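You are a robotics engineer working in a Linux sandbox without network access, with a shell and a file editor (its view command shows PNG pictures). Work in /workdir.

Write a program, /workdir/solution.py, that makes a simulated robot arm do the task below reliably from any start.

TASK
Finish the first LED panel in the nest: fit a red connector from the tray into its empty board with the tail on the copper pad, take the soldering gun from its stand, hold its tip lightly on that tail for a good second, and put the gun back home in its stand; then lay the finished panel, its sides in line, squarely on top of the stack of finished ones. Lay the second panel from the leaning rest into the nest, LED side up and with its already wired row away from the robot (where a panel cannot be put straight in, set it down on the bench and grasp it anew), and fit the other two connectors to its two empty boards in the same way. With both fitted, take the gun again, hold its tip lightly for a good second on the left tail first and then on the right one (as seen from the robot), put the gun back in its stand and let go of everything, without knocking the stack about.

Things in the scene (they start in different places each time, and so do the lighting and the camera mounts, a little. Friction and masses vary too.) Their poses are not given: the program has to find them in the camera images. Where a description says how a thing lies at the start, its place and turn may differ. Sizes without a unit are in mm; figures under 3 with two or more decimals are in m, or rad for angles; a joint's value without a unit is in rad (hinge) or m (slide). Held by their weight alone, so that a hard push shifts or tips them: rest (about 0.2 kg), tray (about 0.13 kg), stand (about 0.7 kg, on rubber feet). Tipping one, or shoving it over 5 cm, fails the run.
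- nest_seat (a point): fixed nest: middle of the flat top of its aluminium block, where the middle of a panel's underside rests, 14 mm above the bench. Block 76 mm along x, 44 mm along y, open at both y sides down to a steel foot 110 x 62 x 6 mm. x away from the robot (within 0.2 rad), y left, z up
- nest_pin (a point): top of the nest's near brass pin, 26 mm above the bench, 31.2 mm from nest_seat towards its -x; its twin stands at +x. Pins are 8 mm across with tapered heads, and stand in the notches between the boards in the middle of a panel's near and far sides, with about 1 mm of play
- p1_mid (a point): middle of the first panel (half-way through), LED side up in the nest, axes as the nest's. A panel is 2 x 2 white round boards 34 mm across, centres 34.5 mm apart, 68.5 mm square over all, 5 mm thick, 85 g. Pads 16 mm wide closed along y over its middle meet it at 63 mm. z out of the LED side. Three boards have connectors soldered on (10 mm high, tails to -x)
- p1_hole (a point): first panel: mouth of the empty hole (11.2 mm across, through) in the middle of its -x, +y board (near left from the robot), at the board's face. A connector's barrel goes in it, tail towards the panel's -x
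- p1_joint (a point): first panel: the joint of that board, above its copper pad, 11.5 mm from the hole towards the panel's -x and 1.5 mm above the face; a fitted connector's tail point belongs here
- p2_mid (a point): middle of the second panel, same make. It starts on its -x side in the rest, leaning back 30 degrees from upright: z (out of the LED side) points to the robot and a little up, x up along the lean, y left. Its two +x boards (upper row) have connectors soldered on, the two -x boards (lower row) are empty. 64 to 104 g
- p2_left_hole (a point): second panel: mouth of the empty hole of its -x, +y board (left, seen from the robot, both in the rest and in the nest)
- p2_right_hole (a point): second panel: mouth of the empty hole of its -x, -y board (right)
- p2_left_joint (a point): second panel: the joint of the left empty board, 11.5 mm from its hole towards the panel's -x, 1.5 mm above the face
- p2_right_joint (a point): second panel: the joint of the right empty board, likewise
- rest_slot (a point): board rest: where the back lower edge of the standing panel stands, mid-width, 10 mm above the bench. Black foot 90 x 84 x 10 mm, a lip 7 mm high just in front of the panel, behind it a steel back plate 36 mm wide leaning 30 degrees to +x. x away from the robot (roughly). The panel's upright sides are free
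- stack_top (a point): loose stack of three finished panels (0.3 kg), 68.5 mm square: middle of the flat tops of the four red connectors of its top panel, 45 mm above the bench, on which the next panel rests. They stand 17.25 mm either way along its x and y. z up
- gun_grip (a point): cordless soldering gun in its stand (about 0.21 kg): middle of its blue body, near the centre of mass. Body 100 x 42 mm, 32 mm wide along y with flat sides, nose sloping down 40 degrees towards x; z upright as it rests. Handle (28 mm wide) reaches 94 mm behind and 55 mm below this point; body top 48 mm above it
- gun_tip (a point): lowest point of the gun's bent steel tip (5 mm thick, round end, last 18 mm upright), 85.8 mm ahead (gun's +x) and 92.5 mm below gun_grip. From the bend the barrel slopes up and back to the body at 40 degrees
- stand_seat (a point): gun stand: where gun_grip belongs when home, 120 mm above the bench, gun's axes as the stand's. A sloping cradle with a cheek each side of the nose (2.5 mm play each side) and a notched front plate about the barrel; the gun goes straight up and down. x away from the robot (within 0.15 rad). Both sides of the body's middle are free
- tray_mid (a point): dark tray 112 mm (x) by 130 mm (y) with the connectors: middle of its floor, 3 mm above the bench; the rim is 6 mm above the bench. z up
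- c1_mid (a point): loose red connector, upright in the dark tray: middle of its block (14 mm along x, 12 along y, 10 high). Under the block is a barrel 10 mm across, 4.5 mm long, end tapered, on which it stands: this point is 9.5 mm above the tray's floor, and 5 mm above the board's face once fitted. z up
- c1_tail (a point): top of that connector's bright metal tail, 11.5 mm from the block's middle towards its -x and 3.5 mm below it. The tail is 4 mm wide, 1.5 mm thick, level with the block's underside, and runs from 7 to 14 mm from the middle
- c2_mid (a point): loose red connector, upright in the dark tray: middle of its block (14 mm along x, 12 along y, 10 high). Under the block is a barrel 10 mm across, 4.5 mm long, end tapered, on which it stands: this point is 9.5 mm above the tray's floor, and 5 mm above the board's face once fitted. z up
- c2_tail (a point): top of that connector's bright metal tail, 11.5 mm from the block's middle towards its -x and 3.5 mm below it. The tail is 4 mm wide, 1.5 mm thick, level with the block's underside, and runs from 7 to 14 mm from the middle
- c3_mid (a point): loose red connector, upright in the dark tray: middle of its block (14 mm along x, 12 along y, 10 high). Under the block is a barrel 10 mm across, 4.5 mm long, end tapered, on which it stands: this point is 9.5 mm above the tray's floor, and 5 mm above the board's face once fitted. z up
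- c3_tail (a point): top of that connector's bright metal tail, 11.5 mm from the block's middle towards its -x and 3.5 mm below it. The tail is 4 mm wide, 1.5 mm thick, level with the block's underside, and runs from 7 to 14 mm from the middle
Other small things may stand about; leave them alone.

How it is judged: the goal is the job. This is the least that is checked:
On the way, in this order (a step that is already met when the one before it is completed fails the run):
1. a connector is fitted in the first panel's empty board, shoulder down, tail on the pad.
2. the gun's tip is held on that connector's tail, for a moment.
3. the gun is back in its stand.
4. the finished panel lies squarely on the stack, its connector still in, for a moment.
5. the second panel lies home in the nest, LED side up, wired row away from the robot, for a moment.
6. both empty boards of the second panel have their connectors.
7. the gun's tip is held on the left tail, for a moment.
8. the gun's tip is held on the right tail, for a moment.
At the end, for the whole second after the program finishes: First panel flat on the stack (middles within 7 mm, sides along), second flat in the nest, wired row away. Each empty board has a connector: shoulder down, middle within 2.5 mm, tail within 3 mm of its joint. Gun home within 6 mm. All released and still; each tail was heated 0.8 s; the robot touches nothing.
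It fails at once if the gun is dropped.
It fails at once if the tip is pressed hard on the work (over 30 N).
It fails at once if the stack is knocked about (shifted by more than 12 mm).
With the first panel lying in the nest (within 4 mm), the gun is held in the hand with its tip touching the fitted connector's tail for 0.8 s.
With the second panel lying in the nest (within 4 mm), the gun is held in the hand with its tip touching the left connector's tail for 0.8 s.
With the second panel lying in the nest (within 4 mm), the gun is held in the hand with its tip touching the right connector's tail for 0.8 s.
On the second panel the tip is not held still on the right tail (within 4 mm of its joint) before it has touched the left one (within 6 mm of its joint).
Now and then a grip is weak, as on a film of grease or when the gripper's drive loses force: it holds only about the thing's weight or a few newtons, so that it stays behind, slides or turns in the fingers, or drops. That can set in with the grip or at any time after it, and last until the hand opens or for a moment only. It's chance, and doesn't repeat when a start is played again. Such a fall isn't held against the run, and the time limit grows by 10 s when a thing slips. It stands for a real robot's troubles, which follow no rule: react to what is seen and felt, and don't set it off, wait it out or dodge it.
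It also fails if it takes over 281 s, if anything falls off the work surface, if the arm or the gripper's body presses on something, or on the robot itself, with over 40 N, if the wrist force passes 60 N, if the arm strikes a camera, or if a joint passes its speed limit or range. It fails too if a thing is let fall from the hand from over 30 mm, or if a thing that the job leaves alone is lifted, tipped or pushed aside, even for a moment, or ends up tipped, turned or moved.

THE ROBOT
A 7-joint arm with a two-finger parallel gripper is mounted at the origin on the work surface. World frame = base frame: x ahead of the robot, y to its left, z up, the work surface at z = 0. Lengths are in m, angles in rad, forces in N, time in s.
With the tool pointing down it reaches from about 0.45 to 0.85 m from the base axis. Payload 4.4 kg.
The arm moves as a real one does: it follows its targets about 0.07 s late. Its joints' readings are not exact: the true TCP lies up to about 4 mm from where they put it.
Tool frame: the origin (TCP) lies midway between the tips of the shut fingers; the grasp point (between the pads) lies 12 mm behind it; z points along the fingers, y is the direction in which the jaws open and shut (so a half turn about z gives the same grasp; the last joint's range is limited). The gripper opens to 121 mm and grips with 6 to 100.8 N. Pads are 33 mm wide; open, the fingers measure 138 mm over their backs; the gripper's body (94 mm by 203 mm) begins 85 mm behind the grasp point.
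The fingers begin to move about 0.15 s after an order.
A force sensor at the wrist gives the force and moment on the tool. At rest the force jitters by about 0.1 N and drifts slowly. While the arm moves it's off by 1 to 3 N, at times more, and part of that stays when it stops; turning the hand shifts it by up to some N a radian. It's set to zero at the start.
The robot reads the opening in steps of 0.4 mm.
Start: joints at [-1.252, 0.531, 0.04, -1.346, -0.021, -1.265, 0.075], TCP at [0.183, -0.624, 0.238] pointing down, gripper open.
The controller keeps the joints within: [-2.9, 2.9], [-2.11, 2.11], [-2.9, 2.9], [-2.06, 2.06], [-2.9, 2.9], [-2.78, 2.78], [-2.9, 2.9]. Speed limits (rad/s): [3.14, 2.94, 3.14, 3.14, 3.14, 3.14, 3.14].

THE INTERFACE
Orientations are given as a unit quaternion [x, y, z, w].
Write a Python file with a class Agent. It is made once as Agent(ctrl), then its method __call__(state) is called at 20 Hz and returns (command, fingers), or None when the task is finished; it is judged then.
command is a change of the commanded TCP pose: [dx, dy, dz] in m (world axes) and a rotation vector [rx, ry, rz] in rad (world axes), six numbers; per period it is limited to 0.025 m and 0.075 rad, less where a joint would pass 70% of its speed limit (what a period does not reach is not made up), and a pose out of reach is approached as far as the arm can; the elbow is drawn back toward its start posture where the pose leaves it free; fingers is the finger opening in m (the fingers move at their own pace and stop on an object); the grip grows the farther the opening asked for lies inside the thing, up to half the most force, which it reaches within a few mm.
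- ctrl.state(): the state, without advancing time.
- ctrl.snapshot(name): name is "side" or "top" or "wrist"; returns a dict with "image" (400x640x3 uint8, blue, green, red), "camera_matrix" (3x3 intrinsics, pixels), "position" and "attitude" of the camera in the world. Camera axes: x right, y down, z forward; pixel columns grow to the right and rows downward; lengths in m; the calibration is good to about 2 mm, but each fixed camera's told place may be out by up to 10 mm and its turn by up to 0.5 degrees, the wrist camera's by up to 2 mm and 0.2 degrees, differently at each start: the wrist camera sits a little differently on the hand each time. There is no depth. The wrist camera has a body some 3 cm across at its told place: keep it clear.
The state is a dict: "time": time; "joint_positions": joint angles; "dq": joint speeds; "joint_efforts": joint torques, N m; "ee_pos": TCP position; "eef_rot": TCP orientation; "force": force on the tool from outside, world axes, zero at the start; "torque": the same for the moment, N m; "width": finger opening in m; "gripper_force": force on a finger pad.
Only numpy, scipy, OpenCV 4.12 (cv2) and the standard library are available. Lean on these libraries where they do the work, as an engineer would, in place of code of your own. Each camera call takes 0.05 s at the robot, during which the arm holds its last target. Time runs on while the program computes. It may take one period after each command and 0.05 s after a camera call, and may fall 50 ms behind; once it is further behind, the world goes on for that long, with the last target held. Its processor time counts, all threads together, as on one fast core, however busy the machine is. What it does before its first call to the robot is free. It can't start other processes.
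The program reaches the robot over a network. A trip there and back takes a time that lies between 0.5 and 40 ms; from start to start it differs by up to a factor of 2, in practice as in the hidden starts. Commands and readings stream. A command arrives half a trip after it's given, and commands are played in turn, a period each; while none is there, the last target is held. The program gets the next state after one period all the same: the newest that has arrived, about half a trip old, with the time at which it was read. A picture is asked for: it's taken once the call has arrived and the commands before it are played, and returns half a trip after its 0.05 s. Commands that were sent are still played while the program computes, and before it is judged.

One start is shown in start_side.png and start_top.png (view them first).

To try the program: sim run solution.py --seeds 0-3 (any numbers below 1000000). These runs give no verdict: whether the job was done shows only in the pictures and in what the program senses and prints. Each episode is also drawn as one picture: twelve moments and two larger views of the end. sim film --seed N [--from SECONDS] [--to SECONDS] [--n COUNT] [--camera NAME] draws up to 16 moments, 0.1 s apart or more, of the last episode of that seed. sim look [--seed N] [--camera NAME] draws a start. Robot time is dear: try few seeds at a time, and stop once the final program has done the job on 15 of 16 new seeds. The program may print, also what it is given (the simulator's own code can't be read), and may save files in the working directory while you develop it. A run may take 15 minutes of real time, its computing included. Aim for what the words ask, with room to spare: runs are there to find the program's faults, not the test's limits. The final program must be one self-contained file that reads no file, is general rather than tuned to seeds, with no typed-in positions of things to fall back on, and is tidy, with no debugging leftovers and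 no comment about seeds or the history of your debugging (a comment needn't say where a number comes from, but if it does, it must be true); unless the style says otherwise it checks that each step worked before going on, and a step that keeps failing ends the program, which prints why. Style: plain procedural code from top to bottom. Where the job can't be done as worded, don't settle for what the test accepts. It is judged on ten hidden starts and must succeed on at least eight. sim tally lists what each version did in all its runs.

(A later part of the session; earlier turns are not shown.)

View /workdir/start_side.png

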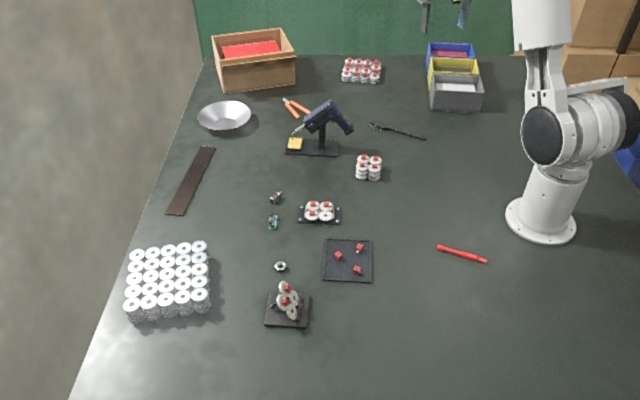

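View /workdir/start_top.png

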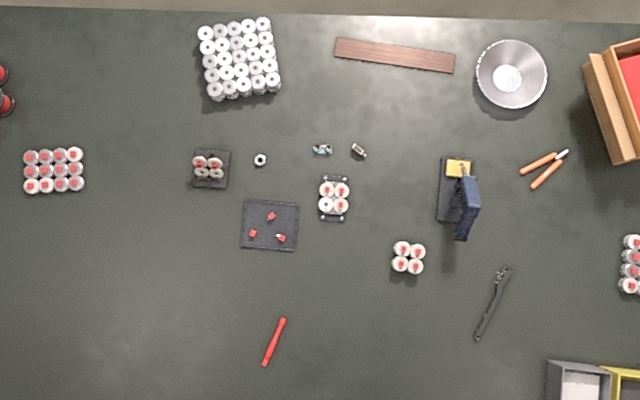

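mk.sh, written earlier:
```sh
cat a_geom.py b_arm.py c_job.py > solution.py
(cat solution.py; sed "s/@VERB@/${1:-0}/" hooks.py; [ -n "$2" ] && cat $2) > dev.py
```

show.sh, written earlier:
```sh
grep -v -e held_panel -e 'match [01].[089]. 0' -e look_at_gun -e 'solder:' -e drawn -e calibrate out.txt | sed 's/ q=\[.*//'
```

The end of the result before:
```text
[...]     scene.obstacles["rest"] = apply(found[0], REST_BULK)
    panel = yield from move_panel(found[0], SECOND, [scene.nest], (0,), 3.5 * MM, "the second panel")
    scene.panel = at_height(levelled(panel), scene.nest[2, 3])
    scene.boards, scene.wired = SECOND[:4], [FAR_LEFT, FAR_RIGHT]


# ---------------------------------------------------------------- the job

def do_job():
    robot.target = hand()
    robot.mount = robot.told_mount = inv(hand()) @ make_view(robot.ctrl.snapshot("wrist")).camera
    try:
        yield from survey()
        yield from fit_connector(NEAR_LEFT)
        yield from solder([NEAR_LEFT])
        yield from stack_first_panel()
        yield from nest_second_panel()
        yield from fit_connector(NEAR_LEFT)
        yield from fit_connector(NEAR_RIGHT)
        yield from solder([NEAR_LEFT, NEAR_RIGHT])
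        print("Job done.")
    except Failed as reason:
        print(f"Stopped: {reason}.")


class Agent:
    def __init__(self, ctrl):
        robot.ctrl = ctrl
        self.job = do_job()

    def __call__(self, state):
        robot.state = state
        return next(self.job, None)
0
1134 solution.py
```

```bash
cd /workdir && cat a_geom.py
```

```bash
cd /workdir && cat b_arm.py; cat mk.sh show.sh
```

```bash
cd /workdir && head -c 29000 c_job.py
```

```bash
cd /workdir && tail -c +29001 c_job.py; cat hooks.py; sim tally
```

```text
"""Fit and solder connectors on two LED panels.

The fixed top camera says roughly where things are. Every fine pose comes from fitting a
thing's outline to a wrist picture taken close to where the hand then works, so that the
arm's own errors cancel. Heights are finished by touch. The steps are generators which
yield one command per period; do_job() at the bottom gives their order.

Poses are 4 x 4 matrices in metres.
"""
from itertools import product
from types import SimpleNamespace

import cv2
import numpy as np
from numpy.linalg import inv, norm
from scipy import ndimage
from scipy.cluster.hierarchy import fclusterdata
from scipy.optimize import least_squares
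from scipy.spatial.transform import Rotation

cv2.setNumThreads(1)

MM = 0.001
PERIOD = 0.05
QUARTER = np.pi / 2

robot = SimpleNamespace(fingers=121 * MM, empty_below=0.0)
scene = SimpleNamespace(obstacles={}, panel=None)


class Failed(Exception):
    """A step cannot be made to work."""


class Slipped(Exception):
    """The thing is not, or no longer, held."""


def attempts(count, complaint):
    yield from range(count)
    raise Failed(complaint)


# ---------------------------------------------------------------- geometry

def shift(x=0.0, y=0.0, z=0.0):
    pose = np.eye(4)
    pose[:3, 3] = x, y, z
    return pose


def turn(x=0.0, y=0.0, z=0.0):
    pose = np.eye(4)
    pose[:3, :3] = cv2.Rodrigues(np.array([x, y, z], float))[0]
    return pose


def place(pose):
    return pose[:3, 3]


def rotvec(pose):
    return Rotation.from_matrix(pose[:3, :3]).as_rotvec()


def heading(pose):
    return np.arctan2(pose[1, 0], pose[0, 0])


def slant(pose):
    return np.arccos(np.clip(pose[2, 2], -1, 1))


def wrap(angle, full=2 * np.pi):
    return (angle + full / 2) % full - full / 2


def apply(pose, points):
    return np.asarray(points) @ pose[:3, :3].T + place(pose)


def bearing(point):
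    return np.arctan2(point[1], point[0])


def apart(a, b):
    """The distance between two points, seen from above."""
    return norm(a[:2] - b[:2])


def at_height(pose, height):
    return shift(z=height - pose[2, 3]) @ pose


def levelled(pose):
    return shift(*place(pose)) @ turn(z=heading(pose))


def agrees(pose, other, distance, degrees):
    gap = inv(other) @ pose
    return norm(place(gap)) < distance and norm(rotvec(gap)) < np.radians(degrees)


DOWN = turn(x=np.pi)


# ---------------------------------------------------------------- shapes
# A model is a list of convex parts, each (points, the colour channel it stands out in).

def box(x, y, z, radius=0.0):
    corners = np.array(list(product((-1, 1), repeat=3))) * (np.array([x, y, z]) / 2 - radius)
    if not radius:
        return corners * MM
    rays = np.array([ray for ray in product(range(-2, 3), repeat=3) if any(ray)])
    ball = radius * rays / norm(rays, axis=1, keepdims=True)
    return (corners[:, None] + ball).reshape(-1, 3) * MM


def disc(diameter, z=0.0):
    angle = np.linspace(0, 2 * np.pi, 48, endpoint=False)
    return np.c_[diameter / 2 * np.cos(angle), diameter / 2 * np.sin(angle), np.full(48, z)] * MM


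def solid(*spans):
    """A cloud of points that fills a box, given by its spans in mm."""
    axes = [np.linspace(low, high, int((high - low) / 7) + 2) for low, high in spans]
    return np.stack(np.meshgrid(*axes), axis=-1).reshape(-1, 3) * MM


NEAR_LEFT, NEAR_RIGHT, FAR_LEFT, FAR_RIGHT = range(4)
BOARDS = [shift(x * MM, y * MM, 2.5 * MM) for x in (-17.25, 17.25) for y in (17.25, -17.25)]
FITTED = shift(z=5 * MM)
BLOCK = box(14, 12, 10)
MARK = shift(1 * MM, 0, 5 * MM)  # the dark square on a block's top, set away from the tail
CONNECTOR = [(apply(shift(z=5 * MM), box(14, 12, 0)), "red"), (apply(MARK, box(5, 5, 0)), "dark")]
BLOCK_AND_BARREL = np.vstack([BLOCK, disc(8, -9.5)])
PADS = [(apply(shift(0, y * MM, -50 * MM), box(30.2, 2.4, 100)), "blue") for y in (-61.9, 61.9)]
SLOPE = turn(y=np.radians(40))
TIP = np.array([85.8, 0, -92.5]) * MM
GUN = [(apply(SLOPE, box(99, 31, 42, 5)), "blue"),
       (apply(SLOPE @ turn(y=np.pi / 2), np.vstack([disc(12, 60), disc(12, 98)])), "dark"),
       (apply(SLOPE @ shift(105.5 * MM), box(18, 5, 5, 2.49)), "dark")]
SPONGE = shift(79.5 * MM, 0, -106.6 * MM)  # top of the stand's yellow sponge, from the gun's seat
STAND = [(apply(SPONGE, box(40, 53.5, 0)), "bright")]


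def panel_model(new, empty):
    """The four boards, then their holes or blocks. The `new` boards, which came empty, look a little smaller."""
    return ([(apply(board, disc(33.2 if i in new else 34)), "bright") for i, board in enumerate(BOARDS)]
            + [(apply(board, disc(11.2)), "dark") if i in empty else (apply(board @ FITTED, BLOCK), "red")
               for i, board in enumerate(BOARDS)])


STACKED = panel_model([], [])
FIRST = panel_model([NEAR_LEFT], [NEAR_LEFT])
FINISHED = panel_model([NEAR_LEFT], [])
SECOND = panel_model([NEAR_LEFT, NEAR_RIGHT], [NEAR_LEFT, NEAR_RIGHT])
# The nest's frame is that of a panel lying in it. Its block and four screw heads are bright.
NEST = [(apply(shift(z=-2.5 * MM), box(76, 44, 0)), "bright")]
NEST += [(apply(shift(x * MM, y * MM), disc(7, -9.5)), "bright") for x in (-48, 48) for y in (-23, 23)]

# What the hand has to keep clear of, in the frames of the gun and of the panels where they start.
GUN_BULK = np.vstack([apply(SLOPE, solid((-50, 50), (-16, 16), (-21, 21))),
                      apply(SLOPE, solid((-52, -14), (-15, 15), (-100, -21))),
                      solid((-15, 55), (-23, 23), (-112, -30)), solid((-45, 105), (-36, 36), (-112, -110))])
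NEST_BULK = np.vstack([solid((-55, 55), (-31, 31), (-16, -10)), solid((-38, 38), (-22, 22), (-6, -2)),
                       solid((-35, -28), (-3, 3), (3, 9)), solid((28, 35), (-3, 3), (3, 9))])
STACK_BULK = solid((-31, 31), (-31, 31), (-30, 12))
REST_BULK = solid((-34, 30), (-18, 18), (-7, -3))


# ---------------------------------------------------------------- seeing

CHANNELS = {
    "bright": lambda b, g, r: g,
    "dark": lambda b, g, r: -r,
    "red": lambda b, g, r: r - g - np.abs(g - b),
    "blue": lambda b, g, r: 3 * np.maximum(b - r, -10),
    "yellow": lambda b, g, r: (g + r) / 2 - b,
}


def make_view(shot):
    camera = shift(*shot["position"]) @ turn(*Rotation.from_quat(shot["attitude"]).as_rotvec())
    image = shot["image"].astype(np.float32)
    return SimpleNamespace(image=image, matrix=np.array(shot["camera_matrix"]), camera=camera,
                           clear=np.ones(image.shape[:2], np.uint8))


def project(view, points):
    rays = apply(inv(view.camera), points) @ view.matrix.T
    return rays[..., :2] / rays[..., 2:]


def on_plane(view, pixels, height):
    rays = np.c_[pixels, np.ones(len(pixels))] @ inv(view.matrix).T @ view.camera[:3, :3].T
    return place(view.camera) + rays * (height - view.camera[2, 3]) / rays[:, 2:]


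def sample(image, pixels):
    return cv2.remap(image, pixels.astype(np.float32), None, cv2.INTER_LINEAR)


def channel(image, name):
    return CHANNELS[name](*np.moveaxis(image, -1, 0))


def outline(view, pose, points):
    """Points of a convex part along its outline in the picture, and the outward normals there."""
    pixels = project(view, apply(pose, points))
    hull = cv2.convexHull(pixels.astype(np.float32), returnPoints=False).ravel()
    hull = np.r_[hull, hull[0]]
    sides = np.diff(pixels[hull], axis=0)
    lengths = norm(sides, axis=1)
    run = np.r_[0, np.cumsum(lengths)]
    stations = np.arange(0.7, run[-1], 1.5)
    side = np.searchsorted(run, stations) - 1
    spots = np.column_stack([np.interp(stations, run, axis) for axis in points[hull].T])
    return spots, sides[side, ::-1] * (1, -1) / lengths[side, None]


def find_edges(view, pose, model, reach):
    """Search across the model's outline, `reach` pixels each way, for the picture's edges.

    Returns model points, normals, the edges' offsets along them, and the edges' strengths."""
    steps = np.arange(-reach - 1, reach + 1.1, 0.5)
    found = []
    for points, name in model:
        spots, normals = outline(view, pose, points)
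        lines = project(view, apply(pose, spots))[:, None] + steps[:, None] * normals[:, None]
        profile = channel(sample(view.image, lines), name)
        slope = -2 * ndimage.gaussian_filter1d(profile, 1.4, order=1, mode="nearest")
        best = slope[:, 2:-2].argmax(1) + 2
        before, peak, after = (slope[np.arange(len(best)), best + k] for k in (-1, 0, 1))
        fraction = np.clip((after - before) / np.maximum(4 * peak - 2 * (before + after), 1e-3), -1, 1)
        seen = sample(view.clear, lines[:, 2:-2]).all(1)
        found.append([a[seen] for a in (spots, normals, steps[best] + fraction / 2, peak)])
    return [np.concatenate(column) for column in zip(*found)]


def fit(view, model, guess, spread, reaches=(6, 4, 2, 2)):
    """Refine a pose on the picture's edges; returns it with the share of the outline that agrees.

    `spread` is how far the guess may be out along (mm) and about (rad) its own axes."""
    spread = np.array(spread) * (MM, MM, MM, 1, 1, 1)

    def posed(u):
        return guess @ shift(*(u * spread)[:3]) @ turn(*(u * spread)[3:])

    u = np.zeros(6)
    for reach in reaches:
        spots, normals, offsets, strength = find_edges(view, posed(u), model, reach)
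        if len(spots) < 6:
            return guess, 0.0
        across = np.array([(project(view, apply(posed(u + du), spots)) * normals).sum(1)
                           for du in np.vstack([np.zeros(6), 0.01 * np.eye(6)])])
        jacobian = (across[1:] - across[0]).T / 0.01
        step = np.zeros(6)
        for _ in range(6):
            misfit = offsets - jacobian @ step
            weighted = jacobian.T * np.clip(strength / 30, 0, 1) ** 2 / (1 + (4 * misfit / reach) ** 2)
            step = np.linalg.solve(weighted @ jacobian + np.eye(6), weighted @ offsets - u)
        u += step
    return posed(u), np.mean((np.abs(offsets - jacobian @ step) < 1) & (strength > 8))


def best_fit(view, model, guesses, spread, reaches):
    fits = [fit(view, model, guess, spread, reaches) for guess in guesses]
    return max(fits, key=lambda found: found[1], default=(None, 0.0))


def blobs(view, name, level):
    """The pixels of each patch in which a colour channel passes a level."""
    mask = (channel(view.image, name) > level) & (view.clear > 0)
    labels = cv2.connectedComponents(mask.astype(np.uint8))[1]
    patches = ndimage.value_indices(labels, ignore_value=0).values()
    return [np.c_[columns, rows] for rows, columns in patches if len(rows) > 45]


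def patch_place(view, patch, height):
    return on_plane(view, [patch.mean(0)], height)[0]


def patch_pose(view, patch, height):
    """A level frame at the middle of a rectangular patch, along its sides."""
    points = on_plane(view, patch, height)[:, :2] / MM
    (x, y), _, degrees = cv2.minAreaRect(points.astype(np.float32))
    return shift(x * MM, y * MM, height) @ turn(z=wrap(np.radians(degrees), QUARTER))


def hide(view, points):
    cv2.fillConvexPoly(view.clear, cv2.convexHull(project(view, points).round().astype(np.int32)), 0)


def wrist_view():
    """A wrist picture, with the gripper's body and fingers masked out."""
    view = make_view(robot.ctrl.snapshot("wrist"))
    view.hand = view.camera @ inv(robot.told_mount)
    view.camera = view.hand @ robot.mount
    view.clear[int(project(view, apply(view.hand, (-12 * MM, 0, 0)))[1]):] = 0
    for side in (-1, 1):
        finger = [(x * MM, side * (robot.state["width"] / 2 + y * MM), z * MM)
                  for x in (-17, 17) for y, z in ((0, 0), (6, 0), (2, -97), (12, -97))]
        hide(view, apply(view.hand, finger))
    return view


def calibrate_mount(views):
    """Correct the wrist camera's told place by where it sees the pads of the open hand."""
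    image = np.median([view.image for view in views], axis=0)
    view = SimpleNamespace(image=image, matrix=views[0].matrix, camera=robot.told_mount,
                           clear=np.zeros_like(views[0].clear))
    (left, bottom), (right, _) = project(view, [(-12 * MM, y * MM, 0) for y in (-77, 77)]).astype(int)
    view.clear[:bottom, left:right] = 1
    pads, agreement = fit(view, PADS, np.eye(4), (3, 3, 1, 0, 0, 0), (6, 4, 3, 3))
    if agreement < 0.3:
        raise Failed("the wrist camera does not see the finger pads")
    robot.mount = shift(*-place(pads)[:2]) @ robot.told_mount
```

```text


# ---------------------------------------------------------------- the arm

SIDEWAYS = np.array([1, 1, 0, 1, 1, 1])
GAP = 3.5 * MM


def hand():
    return shift(*robot.state["ee_pos"]) @ turn(*Rotation.from_quat(robot.state["eef_rot"]).as_rotvec())


def twist(pose):
    """About how far the hand is turned from the middle of the last joint's range."""
    return wrap(heading(pose) - bearing(place(pose)) - 0.06)


def within_stretch(pose):
    """Whether the elbow can span shoulder and wrist. The wrist's offset costs reach when leaning to one side."""
    span = apply(pose, (0, 0, -0.376)) - (0, 0, 0.287)
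    sideways = np.cross(pose[:3, 2], span)[2] / norm(span[:2])
    return 0.493 + 0.08 * max(0, sideways) < norm(span) < 0.9


def reachable(pose):
    return within_stretch(pose) and abs(twist(pose)) < 2.7 - slant(pose @ DOWN)


def clearance(pose, inner, outer):
    """The gap between the bulky things and the hand, its fingers anywhere between two openings."""
    if not scene.obstacles:
        return np.inf
    points = apply(inv(pose), np.vstack(list(scene.obstacles.values()))) / MM
    points[:, 1] = np.abs(points[:, 1])
    near, far = inner / 2 / MM + 1, outer / 2 / MM + 8
    fingers = (-16.5, near, -97), (16.5, far, 0)
    slides = (-24, 0, -97), (24, far + 35, -80)
    body = (-55, 0, -230), (55, 110, -90)
    wrist = (-90, 0, -440), (90, 90, -190)
    return MM * min(norm(points - np.clip(points, low, high), axis=1).min()
                    for low, high in (fingers, slides, body, wrist))


def backed_off(pose, floor):
    """The hand drawn back along its fingers until the pads' corners are above a floor."""
    lowest = apply(pose, [(-16.5 * MM, 0, 0), (16.5 * MM, 0, 0)])[:, 2].min()
    return pose @ shift(z=max(0, floor - lowest) / pose[2, 2])


def step(goal, steer=0):
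    """One period's command. Along the axes in `steer` the arm's tracking error is taken out."""
    def between(a, b):
        return np.r_[place(b) - place(a), rotvec(b @ inv(a))]

    if robot.state["width"] < robot.empty_below and robot.state["gripper_force"] < 0.2:
        robot.empty_below = 0.0
        raise Slipped
    if norm(robot.state["force"]) > 45:
        raise Failed("the hand has run into something")
    command = between(robot.target, goal) + 0.15 * steer * between(hand(), robot.target)
    robot.target = goal
    yield command, robot.fingers


def route(start, goal):
    """The straight way, turning as the last joint allows: a function of 0..1, and its time at top speed."""
    way = place(goal) - place(start)
    first, last = (bearing(place(pose)) + twist(pose) for pose in (start, goal))
    unturned = turn(z=-first) @ shift(*-place(start)) @ start
    tipping = rotvec(turn(z=-last) @ goal @ inv(unturned))

    def along(k):
        return shift(*place(start) + k * way) @ turn(z=first + k * (last - first)) @ turn(*k * tipping) @ unturned

    return along, max(norm(way) / 0.35, abs(last - first) / 1.6, norm(tipping) / 0.9)


def move(goal, pace=1.0):
    along, extent = route(robot.target, goal)
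    seconds = max(1.9 * extent, 1.6 * np.sqrt(extent)) / pace
    upright = agrees(at_height(goal, 0), at_height(robot.target, 0), 2 * MM, 1)
    for t in np.linspace(0, 1, int(seconds / PERIOD) + 2)[1:]:
        yield from step(along(t ** 3 * (10 - 15 * t + 6 * t * t)), SIDEWAYS * upright)


def settle(tolerance=0.35 * MM):
    """Steer onto the target, unless something is in the way. The longer that takes, the less is asked."""
    calm, force = 0, robot.state["force"]
    for tick in attempts(120, "the arm cannot reach its target"):
        yield from step(robot.target, 1)
        slack = max(1, tick / 25)
        calm = calm + 1 if agrees(hand(), robot.target, tolerance * slack, 0.5 * slack) else 0
        if calm == 3 or norm(robot.state["force"] - force) > 8:
            return


def clear_level(stops, lowest):
    """The lowest height at which the way from here through the stops is clear and within reach, or None."""
    routes = [route(start, goal)[0] for start, goal in zip([robot.target] + stops, stops)]
    openings = sorted((robot.fingers, robot.state["width"]))
    for level in lowest + np.arange(0, 0.2, 0.01):
        poses = (at_height(along(k), level) for along in routes for k in np.linspace(0, 1, 13))
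        if all(within_stretch(pose) and clearance(pose, *openings) > GAP for pose in poses):
            return level
    return None


def travel(goal, height=0.0, pace=1.0):
    """Go up, across at `height` or above, and down to the goal; with the hand upright on the way if need be."""
    upright = [levelled(pose) @ DOWN for pose in (robot.target, goal)]
    for stops in ([goal], [upright[1], goal], [upright[0], goal], upright + [goal]):
        level = clear_level(stops, max(height, goal[2, 3], robot.target[2, 3]))
        if level is not None:
            break
    else:
        raise Failed("there is no clear way for the hand")
    for stop in [robot.target] + stops:
        yield from move(at_height(stop, level), pace)
    if not agrees(hand(), robot.target, 5 * MM, 3):
        yield from settle(2 * MM)
    yield from move(goal, pace)
    yield from settle(0.7 * MM)


def look_at(point, height, yaw=0.0):
    """A wrist picture from straight above a point, with the fingertips at `height` or more."""
    pose = shift(point[0], point[1], height) @ turn(z=yaw) @ DOWN @ shift(-60 * MM, 16 * MM)
    while pose[2, 3] < 0.35 and not (within_stretch(pose) and clearance(pose, 0, robot.fingers) > GAP):
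        pose = shift(z=10 * MM) @ pose
    yield from travel(pose)
    return wrist_view()


def felt():
    """The force on the hand since the sensor was last read free of contact."""
    return robot.state["force"] - robot.free


def read_free_force():
    readings = []
    for _ in range(4):
        yield from step(robot.target)
        readings.append(robot.state["force"])
    robot.free = np.mean(readings, axis=0)


def give_way():
    """A small sideways shift that relieves a sideways force."""
    excess = felt()[:2] - np.clip(felt()[:2], -1.5, 1.5)
    return shift(*np.clip(0.02 * excess, -0.15, 0.15) * MM)


def bear_down(push):
    """A small shift up or down that brings the downward push towards `push`."""
    return shift(z=np.clip(0.012 * (felt()[2] - push), -0.1, 0.15) * MM)


def lower(expected, beyond, limit):
    """Feel the way down, slowest near the expected height, until the work pushes back with `limit`.

    Gives up `beyond` that height."""
    yield from settle()
    yield from read_free_force()
    while robot.target[2, 3] > expected - beyond and felt()[2] < limit:
        speed = np.clip(2 * (robot.target[2, 3] - expected), 4 * MM, 8 * MM)
        yield from step(give_way() @ shift(z=-speed * PERIOD) @ robot.target, SIDEWAYS)


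def press(push, seconds):
    """Hold a light downward push; returns the least that was felt."""
    least = np.inf
    for _ in range(round(seconds / PERIOD)):
        least = min(least, felt()[2])
        yield from step(give_way() @ bear_down(push) @ robot.target)
    return least


def seat(expected):
    """Lower the held thing into its place, easing it along tapers. Returns whether it got there."""
    yield from lower(expected, 5 * MM, 3)
    for _ in range(5):
        if hand()[2, 3] < expected + 2.5 * MM:
            break
        yield from press(7, 0.3)
        if felt()[2] < 2:
            yield from lower(expected, 5 * MM, 3)
    yield from press(2, 0.3)
    return hand()[2, 3] < expected + 2.5 * MM


def grasp(pose, width, squeeze, feel=False):
    """Move in, by feel if asked, and close on a thing while giving way to it."""
    if feel:
        yield from move(shift(z=10 * MM) @ pose, 0.7)
        yield from lower(pose[2, 3], 0, 2)
        if felt()[2] > 1.5:
            yield from step(at_height(robot.target, hand()[2, 3] + 0.2 * MM))
    else:
        yield from move(pose, 0.7)
        yield from settle()
        robot.free = robot.state["force"]
    robot.fingers = width - squeeze
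    robot.empty_below = width - 0.65 * squeeze
    firm = 0
    for _ in range(24):
        yield from step(give_way() @ robot.target)
        firm = firm + 1 if grip_is_firm() else 0
        if firm == 5:
            return
    raise Slipped


def grip_is_firm():
    return robot.state["gripper_force"] > 12


def release(opening):
    """Open the hand, rising a little so that the fingertips do not scrape."""
    robot.fingers, robot.empty_below = opening, 0.0
    for _ in range(30):
        yield from step(shift(z=0.25 * MM) @ robot.target)
        if robot.state["width"] > opening - MM:
            return
cat a_geom.py b_arm.py c_job.py > solution.py
(cat solution.py; sed "s/@VERB@/${1:-0}/" hooks.py; [ -n "$2" ] && cat $2) > dev.py
grep -v -e held_panel -e 'match [01].[089]. 0' -e look_at_gun -e 'solder:' -e drawn -e calibrate out.txt | sed 's/ q=\[.*//'
```

```text


# ---------------------------------------------------------------- finding things

OVER_GUN = 0.19
OVER_PANELS = 0.1
OVER_BLOCKS = 45 * MM


def find_layout(view):
    """Rough places in the top picture: the panels by their number of red blocks, the stand by its sponge."""
    def peaks(name, blur, level, height):
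        smooth = cv2.GaussianBlur(channel(view.image, name), (0, 0), blur)
        rows, columns = np.nonzero((smooth == cv2.dilate(smooth, np.ones((9, 9)))) & (smooth > level))
        return on_plane(view, np.c_[columns, rows][np.argsort(-smooth[rows, columns])], height)

    def ahead(points):
        return [p for p in points if 0.39 < norm(p[:2]) < 0.87 and abs(bearing(p)) < 0.85]

    blocks = peaks("red", 1.5, 30, 30 * MM)
    labels = fclusterdata(blocks, 43 * MM, "distance")
    groups = {count: [] for count in (1, 2, 3, 4)}
    for label, count in zip(*np.unique(labels, return_counts=True)):
        if count in groups:
            groups[count] += ahead([blocks[labels == label].mean(0)])
    sponges = ahead(peaks("yellow", 6, 25, 14 * MM))
    if not sponges or not all(groups.values()):
        raise Failed("the top camera does not show the connectors, both panels, the stack and the stand")
    rest, nest, stack = (min(groups[count], key=lambda p: abs(bearing(p))) for count in (2, 3, 4))
    middle = np.median(groups[1], axis=0)
    tray = np.mean(sorted(groups[1], key=lambda p: apart(p, middle))[:3], axis=0)
    return tray, rest, nest, stack, sponges[0]


def find_spare_place(view, near):
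    """A bare patch of bench, well within reach, for setting a thing down to grasp it anew."""
    edges = cv2.Canny(view.image.astype(np.uint8), 60, 120)
    room = cv2.distanceTransform(255 - edges, cv2.DIST_L2, 3) * view.camera[2, 3] / view.matrix[0, 0]
    spots = np.array([(r * np.cos(a), r * np.sin(a), 0) for r in (0.53, 0.56, 0.59)
                      for a in np.arange(-0.9, 0.9, 0.03)])
    free = np.minimum(sample(room, project(view, spots)[None])[0], 0.12)
    return spots[np.argmax(free - 0.15 * norm(spots - near, axis=1))]


def find_panels(view, near, within, model, lies):
    """Panels near a point, best fit first. `lies` lists the heights and leans (degrees) to start from.

    Each pair of red blocks is tried as the panel's far row."""
    patches = blobs(view, "red", 30)
    found = []
    for height, degrees in lies:
        lean = turn(y=-np.radians(degrees))
        row = apply(lean, (17.25 * MM, 0, 8.5 * MM))
        blocks = [patch_place(view, patch, height + row[2]) for patch in patches]
        for left, right in product([b for b in blocks if apart(b, near) < within], repeat=2):
            if abs(norm(left - right) - 34 * MM) < 5 * MM:
                guess = shift(*(left + right) / 2) @ turn(z=bearing(left - right) - QUARTER) @ shift(*-row) @ lean
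                found.append(fit(view, model, guess, (5, 5, 10, 0.15, 0.15, 0.1), (6, 4, 3, 2, 2)))
    return [pose for pose, agreement in sorted(found, key=lambda f: -f[1]) if agreement > 0.55]


def find_flat_panel(view, near, model, height, name):
    for panel in find_panels(view, near, 70 * MM, model, [(height, 0)]):
        if apart(place(panel), near) < 45 * MM:
            return fit(view, model, levelled(panel), (3, 3, 5, 0, 0, 0.05))[0]
    raise Failed(f"the wrist camera does not find {name}")


def find_stand(view):
    guesses = [patch_pose(view, patch, 14 * MM) @ inv(SPONGE) for patch in blobs(view, "yellow", 35)
               if len(patch) > 400]
    stand, agreement = best_fit(view, STAND, guesses, (5, 5, 1, 0, 0, 0.1), (6, 4, 2, 2))
    if agreement < 0.4:
        raise Failed("the wrist camera does not find the gun's stand")
    return stand


def see_nested_panel(view):
    """Update the pose of the panel in the nest."""
    panel, agreement = fit(view, scene.boards, scene.panel, (3, 3, 0.3, 0, 0, 0.05))
    if agreement < 0.4:
        raise Failed("the panel is no longer to be seen in the nest")
    scene.panel = panel


def survey():
    top = make_view(robot.ctrl.snapshot("top"))
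    tray, rest, nest, stack, sponge = find_layout(top)
    views = []
    for point, height in ((sponge, OVER_GUN), (stack, OVER_GUN), (nest, OVER_PANELS)):
        views.append((yield from look_at(point, height)))
    calibrate_mount(views)
    for view in views:
        view.camera = view.hand @ robot.mount
    scene.stand = find_stand(views[0])
    scene.stack = find_flat_panel(views[1], stack, STACKED, 32.5 * MM, "the stack")
    scene.nest = scene.panel = find_flat_panel(views[2], nest, FIRST, 16.5 * MM, "the first panel")
    scene.boards, scene.wired = FIRST[:4], [NEAR_RIGHT, FAR_LEFT, FAR_RIGHT]
    scene.bench = scene.nest[2, 3] - 16.5 * MM
    top_error = np.mean([place(scene.nest @ BOARDS[i]) for i in scene.wired], axis=0) - nest
    scene.tray, scene.rest = tray + top_error, rest + top_error
    spare = find_spare_place(top, tray) + top_error
    scene.spare = shift(spare[0], spare[1], scene.bench) @ turn(z=bearing(spare))
    scene.obstacles = {"gun": apply(scene.stand, GUN_BULK), "nest": apply(scene.nest, NEST_BULK),
                       "stack": apply(scene.stack, STACK_BULK),
                       "rest": scene.rest * (1, 1, 0) + solid((-25, 25), (-42, 42), (60, 75))}


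# ---------------------------------------------------------------- connectors

BLOCK_OPENING = 23 * MM
# The ways a connector can lie, each with the height of its middle.
UPRIGHT = shift(z=9.5 * MM)
TOPPLED = [shift(z=5 * MM) @ turn(x=np.pi), shift(z=6 * MM) @ turn(x=QUARTER), shift(z=7 * MM) @ turn(y=QUARTER)]


def upside_down(connector):
    return connector[2, 2] < -0.7


def floor_under(point):
    """The height of what a loose connector rests on there."""
    x, y, _ = np.abs(apply(inv(scene.nest), point)) / MM
    if max(x, y) < 34:
        return scene.bench + 19 * MM
    if x < 55 and y < 31:
        return scene.bench + 6 * MM
    return scene.bench + np.interp(apart(point, scene.tray) / MM, (50, 85), (3, 0)) * MM


def loose_patches(view):
    """The red patches that may be loose connectors, each with its place."""
    wired = [place(scene.panel @ BOARDS[i]) for i in scene.wired]
    found = []
    for patch in blobs(view, "red", 30):
        on_panel = patch_place(view, patch, scene.bench + 26 * MM)
        point = patch_place(view, patch, floor_under(on_panel) + 10 * MM)
        area = len(patch) * (apply(inv(view.camera), point)[2] / view.matrix[0, 0] / MM) ** 2
        high_up = patch_place(view, patch, 50 * MM)
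        if (80 < area < 450 and min(apart(on_panel, block) for block in wired) > 8 * MM
                and apart(high_up, place(scene.stack)) > 45 * MM and apart(high_up, scene.rest) > 35 * MM):
            found.append((patch, point))
    return found


def find_connector(view, patch, point):
    """The pose of the connector that makes a red patch, or None."""
    ground = at_height(patch_pose(view, patch, floor_under(point) + 13 * MM), floor_under(point))
    guesses = [ground @ turn(z=k * QUARTER) @ UPRIGHT for k in range(4)]
    connector, agreement = best_fit(view, CONNECTOR, guesses, (3, 3, 0, 0, 0, 0.3), (3, 3, 2))
    spots = np.array([[(x, y, 0) for y in (-1, 0, 1)] for x in (0, -5.5)]) * MM
    on_mark, off_mark = sample(view.image, project(view, apply(connector @ MARK, spots)))[..., 2].mean(1)
    if agreement > 0.7 and on_mark < 0.94 * off_mark:
        return connector
    guesses = [ground @ turn(z=k * np.pi / 4) for k in range(8)]
    fits = [best_fit(view, [(apply(lie, BLOCK_AND_BARREL), "red")], guesses, (3, 3, 0, 0, 0, 0.3), (4, 3, 2, 2))
            for lie in TOPPLED]
    best = np.argmax([agreement for _, agreement in fits])
    connector, agreement = fits[best][0] @ TOPPLED[best], fits[best][1]
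    if upside_down(connector):
        spots = np.array([[(x, y, -5) for y in range(-5, 6)] for x in (-11, 11)]) * MM
        contrast = sample(view.image, project(view, apply(connector, spots)))[..., 1].std(1)
        connector = connector @ turn(z=np.pi * contrast.argmax())
    return connector if agreement > 0.7 else None


def search_connector(near):
    """The connector that was last left near a point, or else the handiest one in the tray."""
    if near is None:
        view = yield from look_at(scene.tray, OVER_BLOCKS)
        seen = [find_connector(view, patch, point) for patch, point in loose_patches(view)
                if apart(point, scene.tray) < 60 * MM]
        upright = [c for c in seen if c is not None and slant(c) < 0.1]
        if upright:
            return min(upright, key=lambda c: (fitting_grip(c) is None, abs(twist(c))))
        near = scene.tray
    for height, within in ((OVER_BLOCKS, 50 * MM), (0.25, 0.25)):
        view = yield from look_at(near, height)
        spots = [point for _, point in loose_patches(view) if apart(point, near) < within]
        for spot in sorted(spots, key=lambda p: apart(p, near)):
            if height > OVER_BLOCKS or apart(spot, place(view.camera)) > 18 * MM:
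                view = yield from look_at(spot, OVER_BLOCKS)
            for patch, point in loose_patches(view):
                connector = find_connector(view, patch, point) if apart(point, spot) < 12 * MM else None
                if connector is not None:
                    return connector
    raise Failed("no loose connector is to be found")


def fitting_grip(connector):
    """A hold, in the connector's frame, with which it can go straight into a board; or None.

    The pads sit forward of its middle, so that they clear the nest's pin."""
    if slant(connector) > 0.1:
        return None
    for lean in np.radians([0, 3, -3, 6, -6, -9, -12]):
        grip = backed_off(turn(y=lean) @ shift(8.5 * MM, 0, -2.5 * MM) @ DOWN, -4 * MM)
        pick, put = connector @ grip, scene.panel @ BOARDS[NEAR_LEFT] @ grip
        if reachable(pick) and reachable(put) and clearance(pick, 12 * MM, BLOCK_OPENING) > MM:
            return grip
    return None


def regrasp_plans(connector):
    """Ways to stand a connector up, or else to set it down turned handier: pick pose, put pose, width."""
    floor = floor_under(place(connector))
    # The jaws close along the y axis of one of these frames: across the block, along it, or from end to end.
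    jaws = [(connector @ turn(z=k * QUARTER), (14 if k % 2 else 12) * MM) for k in range(4)]
    jaws += [(connector @ turn(x=k * QUARTER), 14.5 * MM) for k in (-1, 1)]
    for righting, extra, k in product((True, False), np.radians([0, 6, -6, 12, -12, 18, -18]), range(6)):
        frame, width = jaws[k]
        meets_tail = k in (1, 3)
        if abs(frame[2, 1]) > 0.2 or (meets_tail and upside_down(connector)) or (righting and k > 3):
            continue
        level = shift(*place(connector)) @ turn(z=bearing(frame[:, 1]) - QUARTER)
        pitch = np.arctan2(connector[:, 2] @ level[:, 0], connector[2, 2])
        if upside_down(connector):
            pitch = np.pi * (1 - k)  # turn it over with the tail going up
        undo = righting * np.clip(pitch, -QUARTER, QUARTER)
        lean = undo / 2 + extra
        up = np.cos(slant(connector) - abs(undo))
        aside = 14 * np.sign(pitch) if meets_tail and up < 0.7 else -10 * np.sin(lean)
        pick = backed_off(level @ turn(y=lean) @ DOWN @ shift(aside * MM, 0, 1.5 * MM), floor)
        if not reachable(pick) or clearance(pick, width, BLOCK_OPENING) < MM:
            continue
        spot = scene.spare @ shift(z=(9.5 if up > 0.7 else 6.5) * MM)
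        motions = [spot @ turn(z=yaw) @ turn(y=-undo) @ inv(level) for yaw in np.arange(12) * np.pi / 6]
        # The side that the next grasp leans to should face away from the robot.
        side = connector[:3, :3] @ (up, 0, 1 - abs(up))
        for motion in sorted(motions, key=lambda m: -scene.spare[:3, 0] @ m[:3, :3] @ side):
            put = backed_off(motion @ pick, scene.bench)
            if reachable(put) and clearance(put, width, BLOCK_OPENING) > GAP:
                yield pick, put, width


def set_down(pose):
    yield from travel(shift(z=9 * MM) @ pose, OVER_BLOCKS, 0.8)
    yield from lower(pose[2, 3], 8 * MM, 2)
    yield from release(BLOCK_OPENING)


def regrasp_connector(connector):
    plan = next(regrasp_plans(connector), None)
    if plan is None:
        raise Failed("a connector lies where the hand cannot take it")
    pick, put, width = plan
    yield from travel(shift(z=20 * MM) @ pick, OVER_BLOCKS)
    yield from grasp(pick, width, 2.5 * MM, feel=True)
    yield from set_down(put)


def feel_for_hole():
    """Slide a connector that has shifted in the fingers to and fro. Returns whether it is in its hole.

    It is if it drops on the way, or if it is stopped both ways."""
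    yield from press(2, 0.3)
    start, stops = robot.target, 0
    for way in (-levelled(start)[:3, 0], levelled(start)[:3, 0]):
        while (place(robot.target) - place(start)) @ way < 8 * MM:
            if hand()[2, 3] < start[2, 3] - 2 * MM:
                yield from lower(hand()[2, 3] - 2 * MM, 2 * MM, 3)
                return True
            if -felt() @ way > 3.5:
                stops += 1
                break
            down = bear_down(2) if felt()[2] > 0.8 else shift(z=-0.25 * MM)
            yield from step(shift(*0.18 * MM * way) @ down @ robot.target)
    yield from move(at_height(start, robot.target[2, 3]), 0.4)
    yield from press(3, 0.5)
    return stops == 2


def insert_connector(connector, grip, board):
    """Take an upright connector and push it into a board; if it will not go in, set it aside."""
    look = shift(z=20 * MM) @ connector @ shift(-40 * MM) @ grip
    while not within_stretch(look) and look[2, 3] < 0.2:
        look = shift(z=10 * MM) @ look
    yield from travel(look, OVER_BLOCKS)
    seen, agreement = fit(wrist_view(), CONNECTOR, connector, (3, 3, 0, 0, 0, 0.1), (5, 3, 2))
    connector = seen if agreement > 0.6 else connector
    yield from move(shift(z=15 * MM) @ connector @ grip)
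    yield from grasp(connector @ grip, 12 * MM, 1.8 * MM, feel=apart(place(connector), scene.tray) > 50 * MM)

    fitted = scene.panel @ BOARDS[board] @ FITTED
    yield from travel(shift(z=20 * MM) @ fitted @ shift(-12 * MM) @ grip, pace=0.8)
    see_nested_panel(wrist_view())
    put = scene.panel @ BOARDS[board] @ FITTED @ grip
    yield from move(shift(z=17 * MM) @ put)
    yield from move(shift(z=11 * MM) @ put, 0.6)
    if (yield from seat(put[2, 3])) or (yield from feel_for_hole()):
        yield from release(18 * MM)
    else:
        yield from set_down(scene.spare @ UPRIGHT @ grip)


def connector_is_fitted(board):
    view = yield from look_at(place(scene.panel @ BOARDS[board]), OVER_BLOCKS, heading(scene.panel))
    see_nested_panel(view)
    fitted = scene.panel @ BOARDS[board] @ FITTED
    connector, agreement = fit(view, CONNECTOR, fitted, (3, 3, 0, 0, 0, 0.2), (4, 3, 2))
    return agreement > 0.7 and agrees(connector, fitted, 1.4 * MM, 6)


def fit_connector(board):
    left_at = None
    for _ in attempts(8, "a connector will not go into its board"):
        robot.fingers = BLOCK_OPENING
        connector = yield from search_connector(left_at)
        grip = fitting_grip(connector)
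        try:
            if grip is None:
                yield from regrasp_connector(connector)
            else:
                yield from insert_connector(connector, grip, board)
        except Slipped:
            print("A connector slipped.")
            yield from release(18 * MM)
        left_at = place(robot.target)
        if apart(left_at, place(scene.panel)) < 50 * MM and (yield from connector_is_fitted(board)):
            scene.wired.append(board)
            return


# ---------------------------------------------------------------- the gun

GUN_OPENING = 60 * MM
GUN_GRIP = shift(z=-15 * MM) @ DOWN
GUN_LIFT = 60 * MM
JOINT = np.array([-11.4, 0, 1.5]) * MM


def find_gun(view, expected, spread):
    """The gun, with its tip against the sponge, when it may have slid or swung from where it is expected."""
    guesses = [expected @ shift(x * MM, 0, z * MM) @ turn(y=pitch)
               for x in (0, -8, 8) for z in (0, -15, -30) for pitch in np.arange(-0.45, 0.5, 0.09)]
    gun, _ = best_fit(view, GUN, guesses, spread, (5, 3, 3))
    return fit(view, GUN, gun, spread, (3, 3))


def gun_has_moved(view, taken):
    """Whether the rings on the barrel and the nose's edge have left the pixels they had when it was taken."""
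    def strip(picture, margin):
        rows = np.arange(front[1] - margin, nose[1] + margin, 0.5)
        columns = front[0] + (rows - front[1]) * (nose[0] - front[0]) / (nose[1] - front[1])
        pixels = np.c_[columns, rows][:, None] + [(k, 0) for k in range(-2, 3)]
        return np.diff(np.log(sample(picture.image, pixels).mean(1) + 20), axis=0)

    front, nose = project(taken, apply(taken.gun @ SLOPE, np.array([(88, 0, 6), (42, 0, 21)]) * MM)).round()
    match = cv2.matchTemplate(strip(view, 4), strip(taken, 0), cv2.TM_CCOEFF_NORMED).ravel()
    return match.max() < 0.5 or abs(match.argmax() - 8) > 2


def heat_tail(board, taken):
    """Hold the tip on a board's tail. Returns whether it stayed there, with the gun steady in the hand."""
    def on_joint():
        return shift(*apply(scene.panel @ BOARDS[board], JOINT) - apply(taken.gun, TIP)) @ taken.hand

    yield from travel(shift(z=22 * MM) @ on_joint(), pace=0.8)
    view = wrist_view()
    if gun_has_moved(view, taken) or not grip_is_firm():
        return False
    see_nested_panel(view)
    touch = on_joint()
    yield from move(shift(z=8 * MM) @ touch, 0.6)
    yield from lower(touch[2, 3], 5 * MM, 1.2)
    heated = abs(hand()[2, 3] - touch[2, 3]) < 4 * MM
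    if heated:
        least = yield from press(2.5, 1.5)
        heated = (least > 0.7 and apart(place(hand()), place(touch)) < 1.2 * MM
                  and not gun_has_moved(wrist_view(), taken))
    yield from move(shift(z=22 * MM) @ robot.target, 0.8)
    return heated


def put_gun_home(taken, steady):
    held = inv(taken.hand) @ taken.gun
    yield from travel(shift(z=GUN_LIFT if steady else GUN_LIFT + 30 * MM) @ scene.stand @ inv(held), pace=0.8)
    view = wrist_view()
    feel_from = 8 * MM
    if not steady or gun_has_moved(view, taken):
        gun, agreement = find_gun(view, view.hand @ held, (5, 0, 8, 0, 0.1, 0))
        held = inv(view.hand) @ gun if agreement > 0.4 else held
        feel_from = 25 * MM
        yield from move(shift(z=GUN_LIFT) @ scene.stand @ inv(held), 0.8)
    home = scene.stand @ inv(held)
    yield from move(shift(z=feel_from) @ home, 0.6)
    yield from lower(home[2, 3], feel_from, 3)


def look_at_gun():
    """The gun's pose on its stand, and whether that is home."""
    robot.fingers = GUN_OPENING
    yield from travel(at_height(scene.stand @ GUN_GRIP, OVER_GUN))
    view = wrist_view()
    scene.stand = find_stand(view)
    gun, agreement = fit(view, GUN, scene.stand, (3, 3, 1, 0, 0.05, 0.03), (4, 3, 3))
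    if agreement > 0.42 and agrees(gun, scene.stand, 3.5 * MM, 3.5):
        return scene.stand, True
    gun, agreement = find_gun(view, shift(z=15 * MM) @ scene.stand, (5, 5, 5, 0.03, 0.1, 0.05))
    if agreement < 0.42:
        raise Failed("the gun has fallen off its stand")
    return gun, False


def solder(boards):
    """Heat the boards' tails in order. A gun that shifts in the hand is put home and taken anew."""
    for _ in attempts(6, "the tails cannot be heated and the gun put home"):
        gun, home = yield from look_at_gun()
        if home and not boards:
            return
        try:
            yield from grasp(gun @ GUN_GRIP, 32 * MM, 7 * MM)
            taken = wrist_view()
            taken.gun, _ = fit(taken, GUN, taken.hand @ inv(GUN_GRIP), (3, 0.2, 0.3, 0, 0.01, 0.003), (4, 3, 3))
            yield from move(shift(z=GUN_LIFT) @ robot.target, 0.6)
            steady = home and grip_is_firm() and not gun_has_moved(wrist_view(), taken)
            while steady and boards:
                steady = yield from heat_tail(boards[0], taken)
                if steady:
                    boards = boards[1:]
            if not steady:
                print("The gun is not steady in the hand.")
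            yield from put_gun_home(taken, steady)
        except Slipped:
            print("The gun slipped.")
        yield from release(GUN_OPENING)


# ---------------------------------------------------------------- panels

PANEL_WIDTH = 68.5 * MM
PANEL_OPENING = 84 * MM
ANY_LIE = [(47 * MM, 0), (10 * MM, 0), (20 * MM, 25), (20 * MM, -25), (41 * MM, 60)]


def panel_grip(lean):
    """The hand on a panel's sides, leaning towards its +x, just deep enough to hold both rows."""
    return turn(y=lean) @ DOWN @ shift(z=max(7.5, 17.25 * np.sin(abs(lean)) - 1) * MM)


def plan_panel(panel, goals, sides):
    """The first goal, and a hold in the panel's frame, with reach and room at both ends.

    The hand shares the panel's lean between picking and putting. The spare place is the last resort."""
    choices = list(product(goals, sides))
    choices += product([scene.spare @ shift(z=2.5 * MM) @ turn(z=yaw) for yaw in (0, 1.5, -1.5)], range(4))
    roomy, cramped = (2 * MM, scene.bench + 0.5 * MM), (0.2 * MM, panel[2, 3] - 2 * MM - 17 * MM * slant(panel))
    for (gap, floor), (goal, k), extra in product((roomy, cramped), choices, sorted(range(-21, 22, 3), key=abs)):
        frame = panel @ turn(z=k * QUARTER)
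        lean = np.arctan2(frame[2, 0], frame[2, 2]) / 2 + np.radians(extra)
        grip = inv(panel) @ backed_off(frame @ panel_grip(lean), floor)
        if all(reachable(pose @ grip) and clearance(pose @ grip, PANEL_WIDTH, PANEL_OPENING) > gap
               for pose in (panel, goal)):
            return goal, grip
    raise Failed("a panel lies where the hand cannot take it")


def held_panel(model, grip):
    """A wrist picture, the panel's pose in the hand as seen in it, and how well that fits."""
    view = wrist_view()
    panel, agreement = fit(view, model, view.hand @ inv(grip), (4, 0.3, 4, 0.01, 0.1, 0.02))
    return view, inv(view.hand) @ panel, agreement


def lift_panel(panel):
    """The poses by which a panel comes free of what it lies on."""
    if slant(panel) < 0.3:
        return [shift(z=14 * MM) @ panel]
    # Draw a leaning panel up over the lip, then level it while backing away from what it leant on.
    drawn = shift(z=2 * MM) @ panel @ shift(15 * MM * np.sign(panel[2, 0]))
    level = at_height(shift(*65 * MM * panel[:2, 2]) @ levelled(drawn), max(52 * MM, drawn[2, 3]))
    along, _ = route(drawn, level)
    return [drawn, along(0.3), level]


def carry_panel(panel, model, goal, grip, feel):
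    """Take a panel and lower it onto the goal. One that shifts in the hand while coming free is put down again."""
    robot.fingers = PANEL_OPENING
    yield from travel(panel @ grip @ shift(-12 * MM, 0, -50 * MM))
    seen, agreement = fit(wrist_view(), model, panel, (3, 3, 2, 0, 0, 0.03))
    if agreement > 0.5:
        if goal is not scene.nest:
            goal = shift(*(place(seen) - place(panel))[:2]) @ goal  # both were seen from on high, and err alike
        panel = seen
    yield from move(panel @ grip @ shift(z=-25 * MM))
    yield from grasp(shift(z=-1.5 * MM * feel) @ panel @ grip, PANEL_WIDTH, 3.2 * MM, feel)
    grip = inv(panel) @ hand()
    _, taken, agreement_then = held_panel(model, grip)

    for stop in lift_panel(panel):
        yield from move(stop @ grip, 0.75)
        _, now, agreement = held_panel(model, grip)
        if agreement < 0.7 * agreement_then or not agrees(now, taken, 4 * MM, 8) or not grip_is_firm():
            yield from lower(scene.bench + 10 * MM, 10 * MM, 2)
            raise Slipped
    passes_stack = min(apart(place(pose), place(scene.stack)) for pose in (panel, goal)) < 85 * MM
    height = at_height(goal, 62 * MM if passes_stack else 40 * MM) @ grip
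    yield from travel(shift(z=18 * MM) @ goal @ grip, height[2, 3], 0.8)

    view, now, agreement = held_panel(model, grip)
    if goal is scene.nest:
        hide(view, apply(view.hand @ now, box(70, 70, 5)))
        seen, nest_agreement = fit(view, NEST, goal, (3, 3, 0.3, 0, 0, 0.01))
        goal = seen if nest_agreement > 0.6 else goal
    if agreement > 0.7 * agreement_then and not agrees(now, taken, 2.5 * MM, 7):
        corrected = inv(now) @ taken @ grip
        grip = corrected if reachable(goal @ corrected) else grip
    put = goal @ grip
    yield from move(shift(z=14 * MM) @ put, 0.6)
    yield from seat(backed_off(put, scene.bench)[2, 3])


def search_panel(view, near, model, name):
    """A panel that is not where it was meant to go, in the given view or in a wider one."""
    for wider in (False, True):
        if wider:
            view = yield from look_at(near - (70 * MM, 0, 0), 0.25)
        for panel in find_panels(view, near, 0.25, model, ANY_LIE):
            if apart(place(panel), place(scene.stack)) > 12 * MM or panel[2, 3] > scene.stack[2, 3] + 7 * MM:
                view = yield from look_at(apply(panel, (0, 0, 60 * MM)), OVER_PANELS)
                return fit(view, model, panel, (5, 5, 8, 0.1, 0.1, 0.1))[0]
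    raise Failed(f"{name} is not to be found lying LED side up")


def move_panel(panel, model, goals, sides, tolerance, name):
    """Bring a panel to one of its goals, fetching it again from wherever it slips. Returns its pose there."""
    for attempt in attempts(5, f"{name} cannot be laid in its place"):
        goal, grip = plan_panel(panel, goals, sides)
        try:
            yield from carry_panel(panel, model, goal, grip, feel=attempt > 0)
        except Slipped:
            print("A panel slipped.")
        yield from release(PANEL_OPENING)
        left_at = place(robot.target @ inv(grip))
        view = yield from look_at(left_at - (20 * MM, 0, 0), OVER_PANELS)
        panel, agreement = fit(view, model, goal, (5, 5, 5, 0.1, 0.1, 0.1))
        if agreement < 0.75 or not agrees(panel, goal, 7 * MM, 15):
            panel = yield from search_panel(view, left_at, model, name)
        if slant(panel) < np.radians(4):
            panel = levelled(panel)
        if any(agrees(panel, wanted, tolerance, 4) for wanted in goals):
            return panel


def stack_first_panel():
    goals = [scene.stack @ shift(z=15 * MM) @ turn(z=k * QUARTER) for k in range(4)]
    goals.sort(key=lambda goal: abs(heading(goal)))
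    see_nested_panel((yield from look_at(place(scene.panel), OVER_GUN)))
    scene.stack = yield from move_panel(scene.panel, FINISHED, goals, (0, 2, 1, 3), 5 * MM, "the first panel")
    scene.obstacles["stack"] = apply(scene.stack, STACK_BULK)
    view, block = wrist_view(), place(scene.stack @ BOARDS[NEAR_LEFT] @ FITTED)
    if not any(apart(patch_place(view, patch, block[2]), block) < 3.5 * MM for patch in blobs(view, "red", 25)):
        raise Failed("the first panel has lost its connector")


def nest_second_panel():
    view = yield from look_at(scene.rest - (55 * MM, 0, 0), OVER_PANELS)
    found = find_panels(view, scene.rest, 70 * MM, SECOND, [(41 * MM, 60)])
    if not found:
        raise Failed("the wrist camera does not find the second panel")
    scene.obstacles["rest"] = apply(found[0], REST_BULK)
    panel = yield from move_panel(found[0], SECOND, [scene.nest], (0,), 3.5 * MM, "the second panel")
    scene.panel = at_height(levelled(panel), scene.nest[2, 3])
    scene.boards, scene.wired = SECOND[:4], [FAR_LEFT, FAR_RIGHT]


# ---------------------------------------------------------------- the job

def do_job():
    robot.target = hand()
    robot.mount = robot.told_mount = inv(hand()) @ make_view(robot.ctrl.snapshot("wrist")).camera
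    try:
        yield from survey()
        yield from fit_connector(NEAR_LEFT)
        yield from solder([NEAR_LEFT])
        yield from stack_first_panel()
        yield from nest_second_panel()
        yield from fit_connector(NEAR_LEFT)
        yield from fit_connector(NEAR_RIGHT)
        yield from solder([NEAR_LEFT, NEAR_RIGHT])
        print("Job done.")
    except Failed as reason:
        print(f"Stopped: {reason}.")


class Agent:
    def __init__(self, ctrl):
        robot.ctrl = ctrl
        self.job = do_job()

    def __call__(self, state):
        robot.state = state
        return next(self.job, None)
```

```text


# ======== development hooks
import pickle, sys, traceback, time as _t
np.set_printoptions(precision=2, suppress=True, linewidth=220)
LOG = dict(states=[], views=[], fits=[], tags=[])
VERB = @VERB@
_fit, _wv, _Agent, _grasp = fit, wrist_view, Agent, grasp
def _who(k=2):
    f = sys._getframe(k); return f"{f.f_code.co_name}:{f.f_lineno}"
def wrist_view():
    v = _wv(); v.t = robot.state['time']; v.who = _who(); v.width = robot.state['width']; LOG['views'].append(v); return v
def fit(view, model, guess, spread, *a, **k):
    T, q = _fit(view, model, guess, spread, *a, **k); w = _who()
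    LOG['fits'].append((getattr(view, 't', -1), w, model, guess, T, q))
    if VERB and not w.startswith(('find_conn', 'find_panel', 'best_fit', '<')) and (VERB > 1 or q < 0.62 or w.startswith(('conn', 'move_p', 'carry'))):
        d = inv(guess) @ T
        print(f"{robot.state['time']:.1f} {w} q={q:.2f} d={place(d)*1000} {np.degrees(rotvec(d))}")
    return T, q
def grasp(*a, **k):
    r = yield from _grasp(*a, **k)
    if VERB: print(f"{robot.state['time']:.1f} grasp w={robot.state['width']*1000:.1f} F={robot.state['gripper_force']:.1f} q={robot.state['joint_positions']}")
    return r
_lower, _plan, _moved = lower, plan_panel, gun_has_moved
def lower(expected, *a):
    w = _who()
    r = yield from _lower(expected, *a)
    if VERB: print(f"{robot.state['time']:.1f} lower {w} dz={(hand()[2,3]-expected)*1000:.1f} f={felt()}")
    return r
def plan_panel(panel, *a):
    goal, grip = _plan(panel, *a)
    print("plan", place(panel)*1000, np.degrees(rotvec(panel)), "->", place(goal)*1000, np.degrees([heading(goal), heading(grip), slant(grip@DOWN)]),
          np.array([clearance(p@grip, PANEL_WIDTH, PANEL_OPENING) for p in (panel, goal)])*1000)
    return goal, grip
_mt = cv2.matchTemplate
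def gun_has_moved(v, t):
    def mt(*a):
        m = _mt(*a)
        if VERB: print(f"   match {m.max():.2f} {m.argmax()-8}")
        return m
    cv2.matchTemplate = mt
    r = _moved(v, t); cv2.matchTemplate = _mt
    return r
class Agent(_Agent):
    def __call__(self, state):
        try:
            out = _Agent.__call__(self, state)
        except Exception:
            print(traceback.format_exc()); out = None
        LOG['states'].append(dict(state, target=robot.target, fingers=robot.fingers))
        if out is None:
            for v in LOG['views']: v.image = v.image.astype(np.uint8)
            LOG['scene'] = scene
            name = f"d/log_{int(scene.tray[0]*1e4)}_{int(scene.tray[1]*1e4)}_{int(state['time']*10)}.pkl"
            pickle.dump(LOG, open(name, 'wb')); print(name)
        return out
versions 1-4: 6 runs
version 5, dev.py: 4 runs, on seeds 10,14,25,35; peak wrist force 22 N, highest fall 0 mm, largest shift of a thing to be left alone 1 mm
version 6, dev.py: 1 runs, on seeds 0; peak wrist force 15 N, highest fall 1 mm, largest shift of a thing to be left alone 4 mm
version 7, dev.py: 4 runs, on seeds 19,25,34-35; peak wrist force 39 N, highest fall 2 mm, largest shift of a thing to be left alone 0 mm
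version 8, dev2.py: 1 runs, on seeds 0; peak wrist force 4 N, highest fall 2 mm, largest shift of a thing to be left alone 0 mm
version 9, dev.py: 4 runs, on seeds 19,25,34-35; peak wrist force 13 N, highest fall 3 mm, largest shift of a thing to be left alone 0 mm
version 10, dev.py: 3 runs, on seeds 0,25,34; peak wrist force 6 N, highest fall 4 mm, largest shift of a thing to be left alone 0 mm
version 11, dev.py: 3 runs, on seeds 25,34-35; peak wrist force 6 N, highest fall 3 mm, largest shift of a thing to be left alone 0 mm
version 12, dev.py: 4 runs, on seeds 0,10,14,34; peak wrist force 14 N, highest fall 26 mm, largest shift of a thing to be left alone 5 mm
version 13, dev.py: 4 runs, on seeds 0,10,14,34; peak wrist force 12 N, highest fall 77 mm, largest shift of a thing to be left alone 4 mm
version 14, dev.py: 4 runs, on seeds 0,10,14,34; peak wrist force 61 N, highest fall 30 mm, largest shift of a thing to be left alone 288 mm
version 15, dev2.py: 1 runs, on seeds 14; peak wrist force 46 N, highest fall 5 mm, largest shift of a thing to be left alone 51 mm
version 16, dev.py: 4 runs, on seeds 100-103; peak wrist force 13 N, highest fall 0 mm, largest shift of a thing to be left alone 1 mm
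The program as it stands hasn't run.
```

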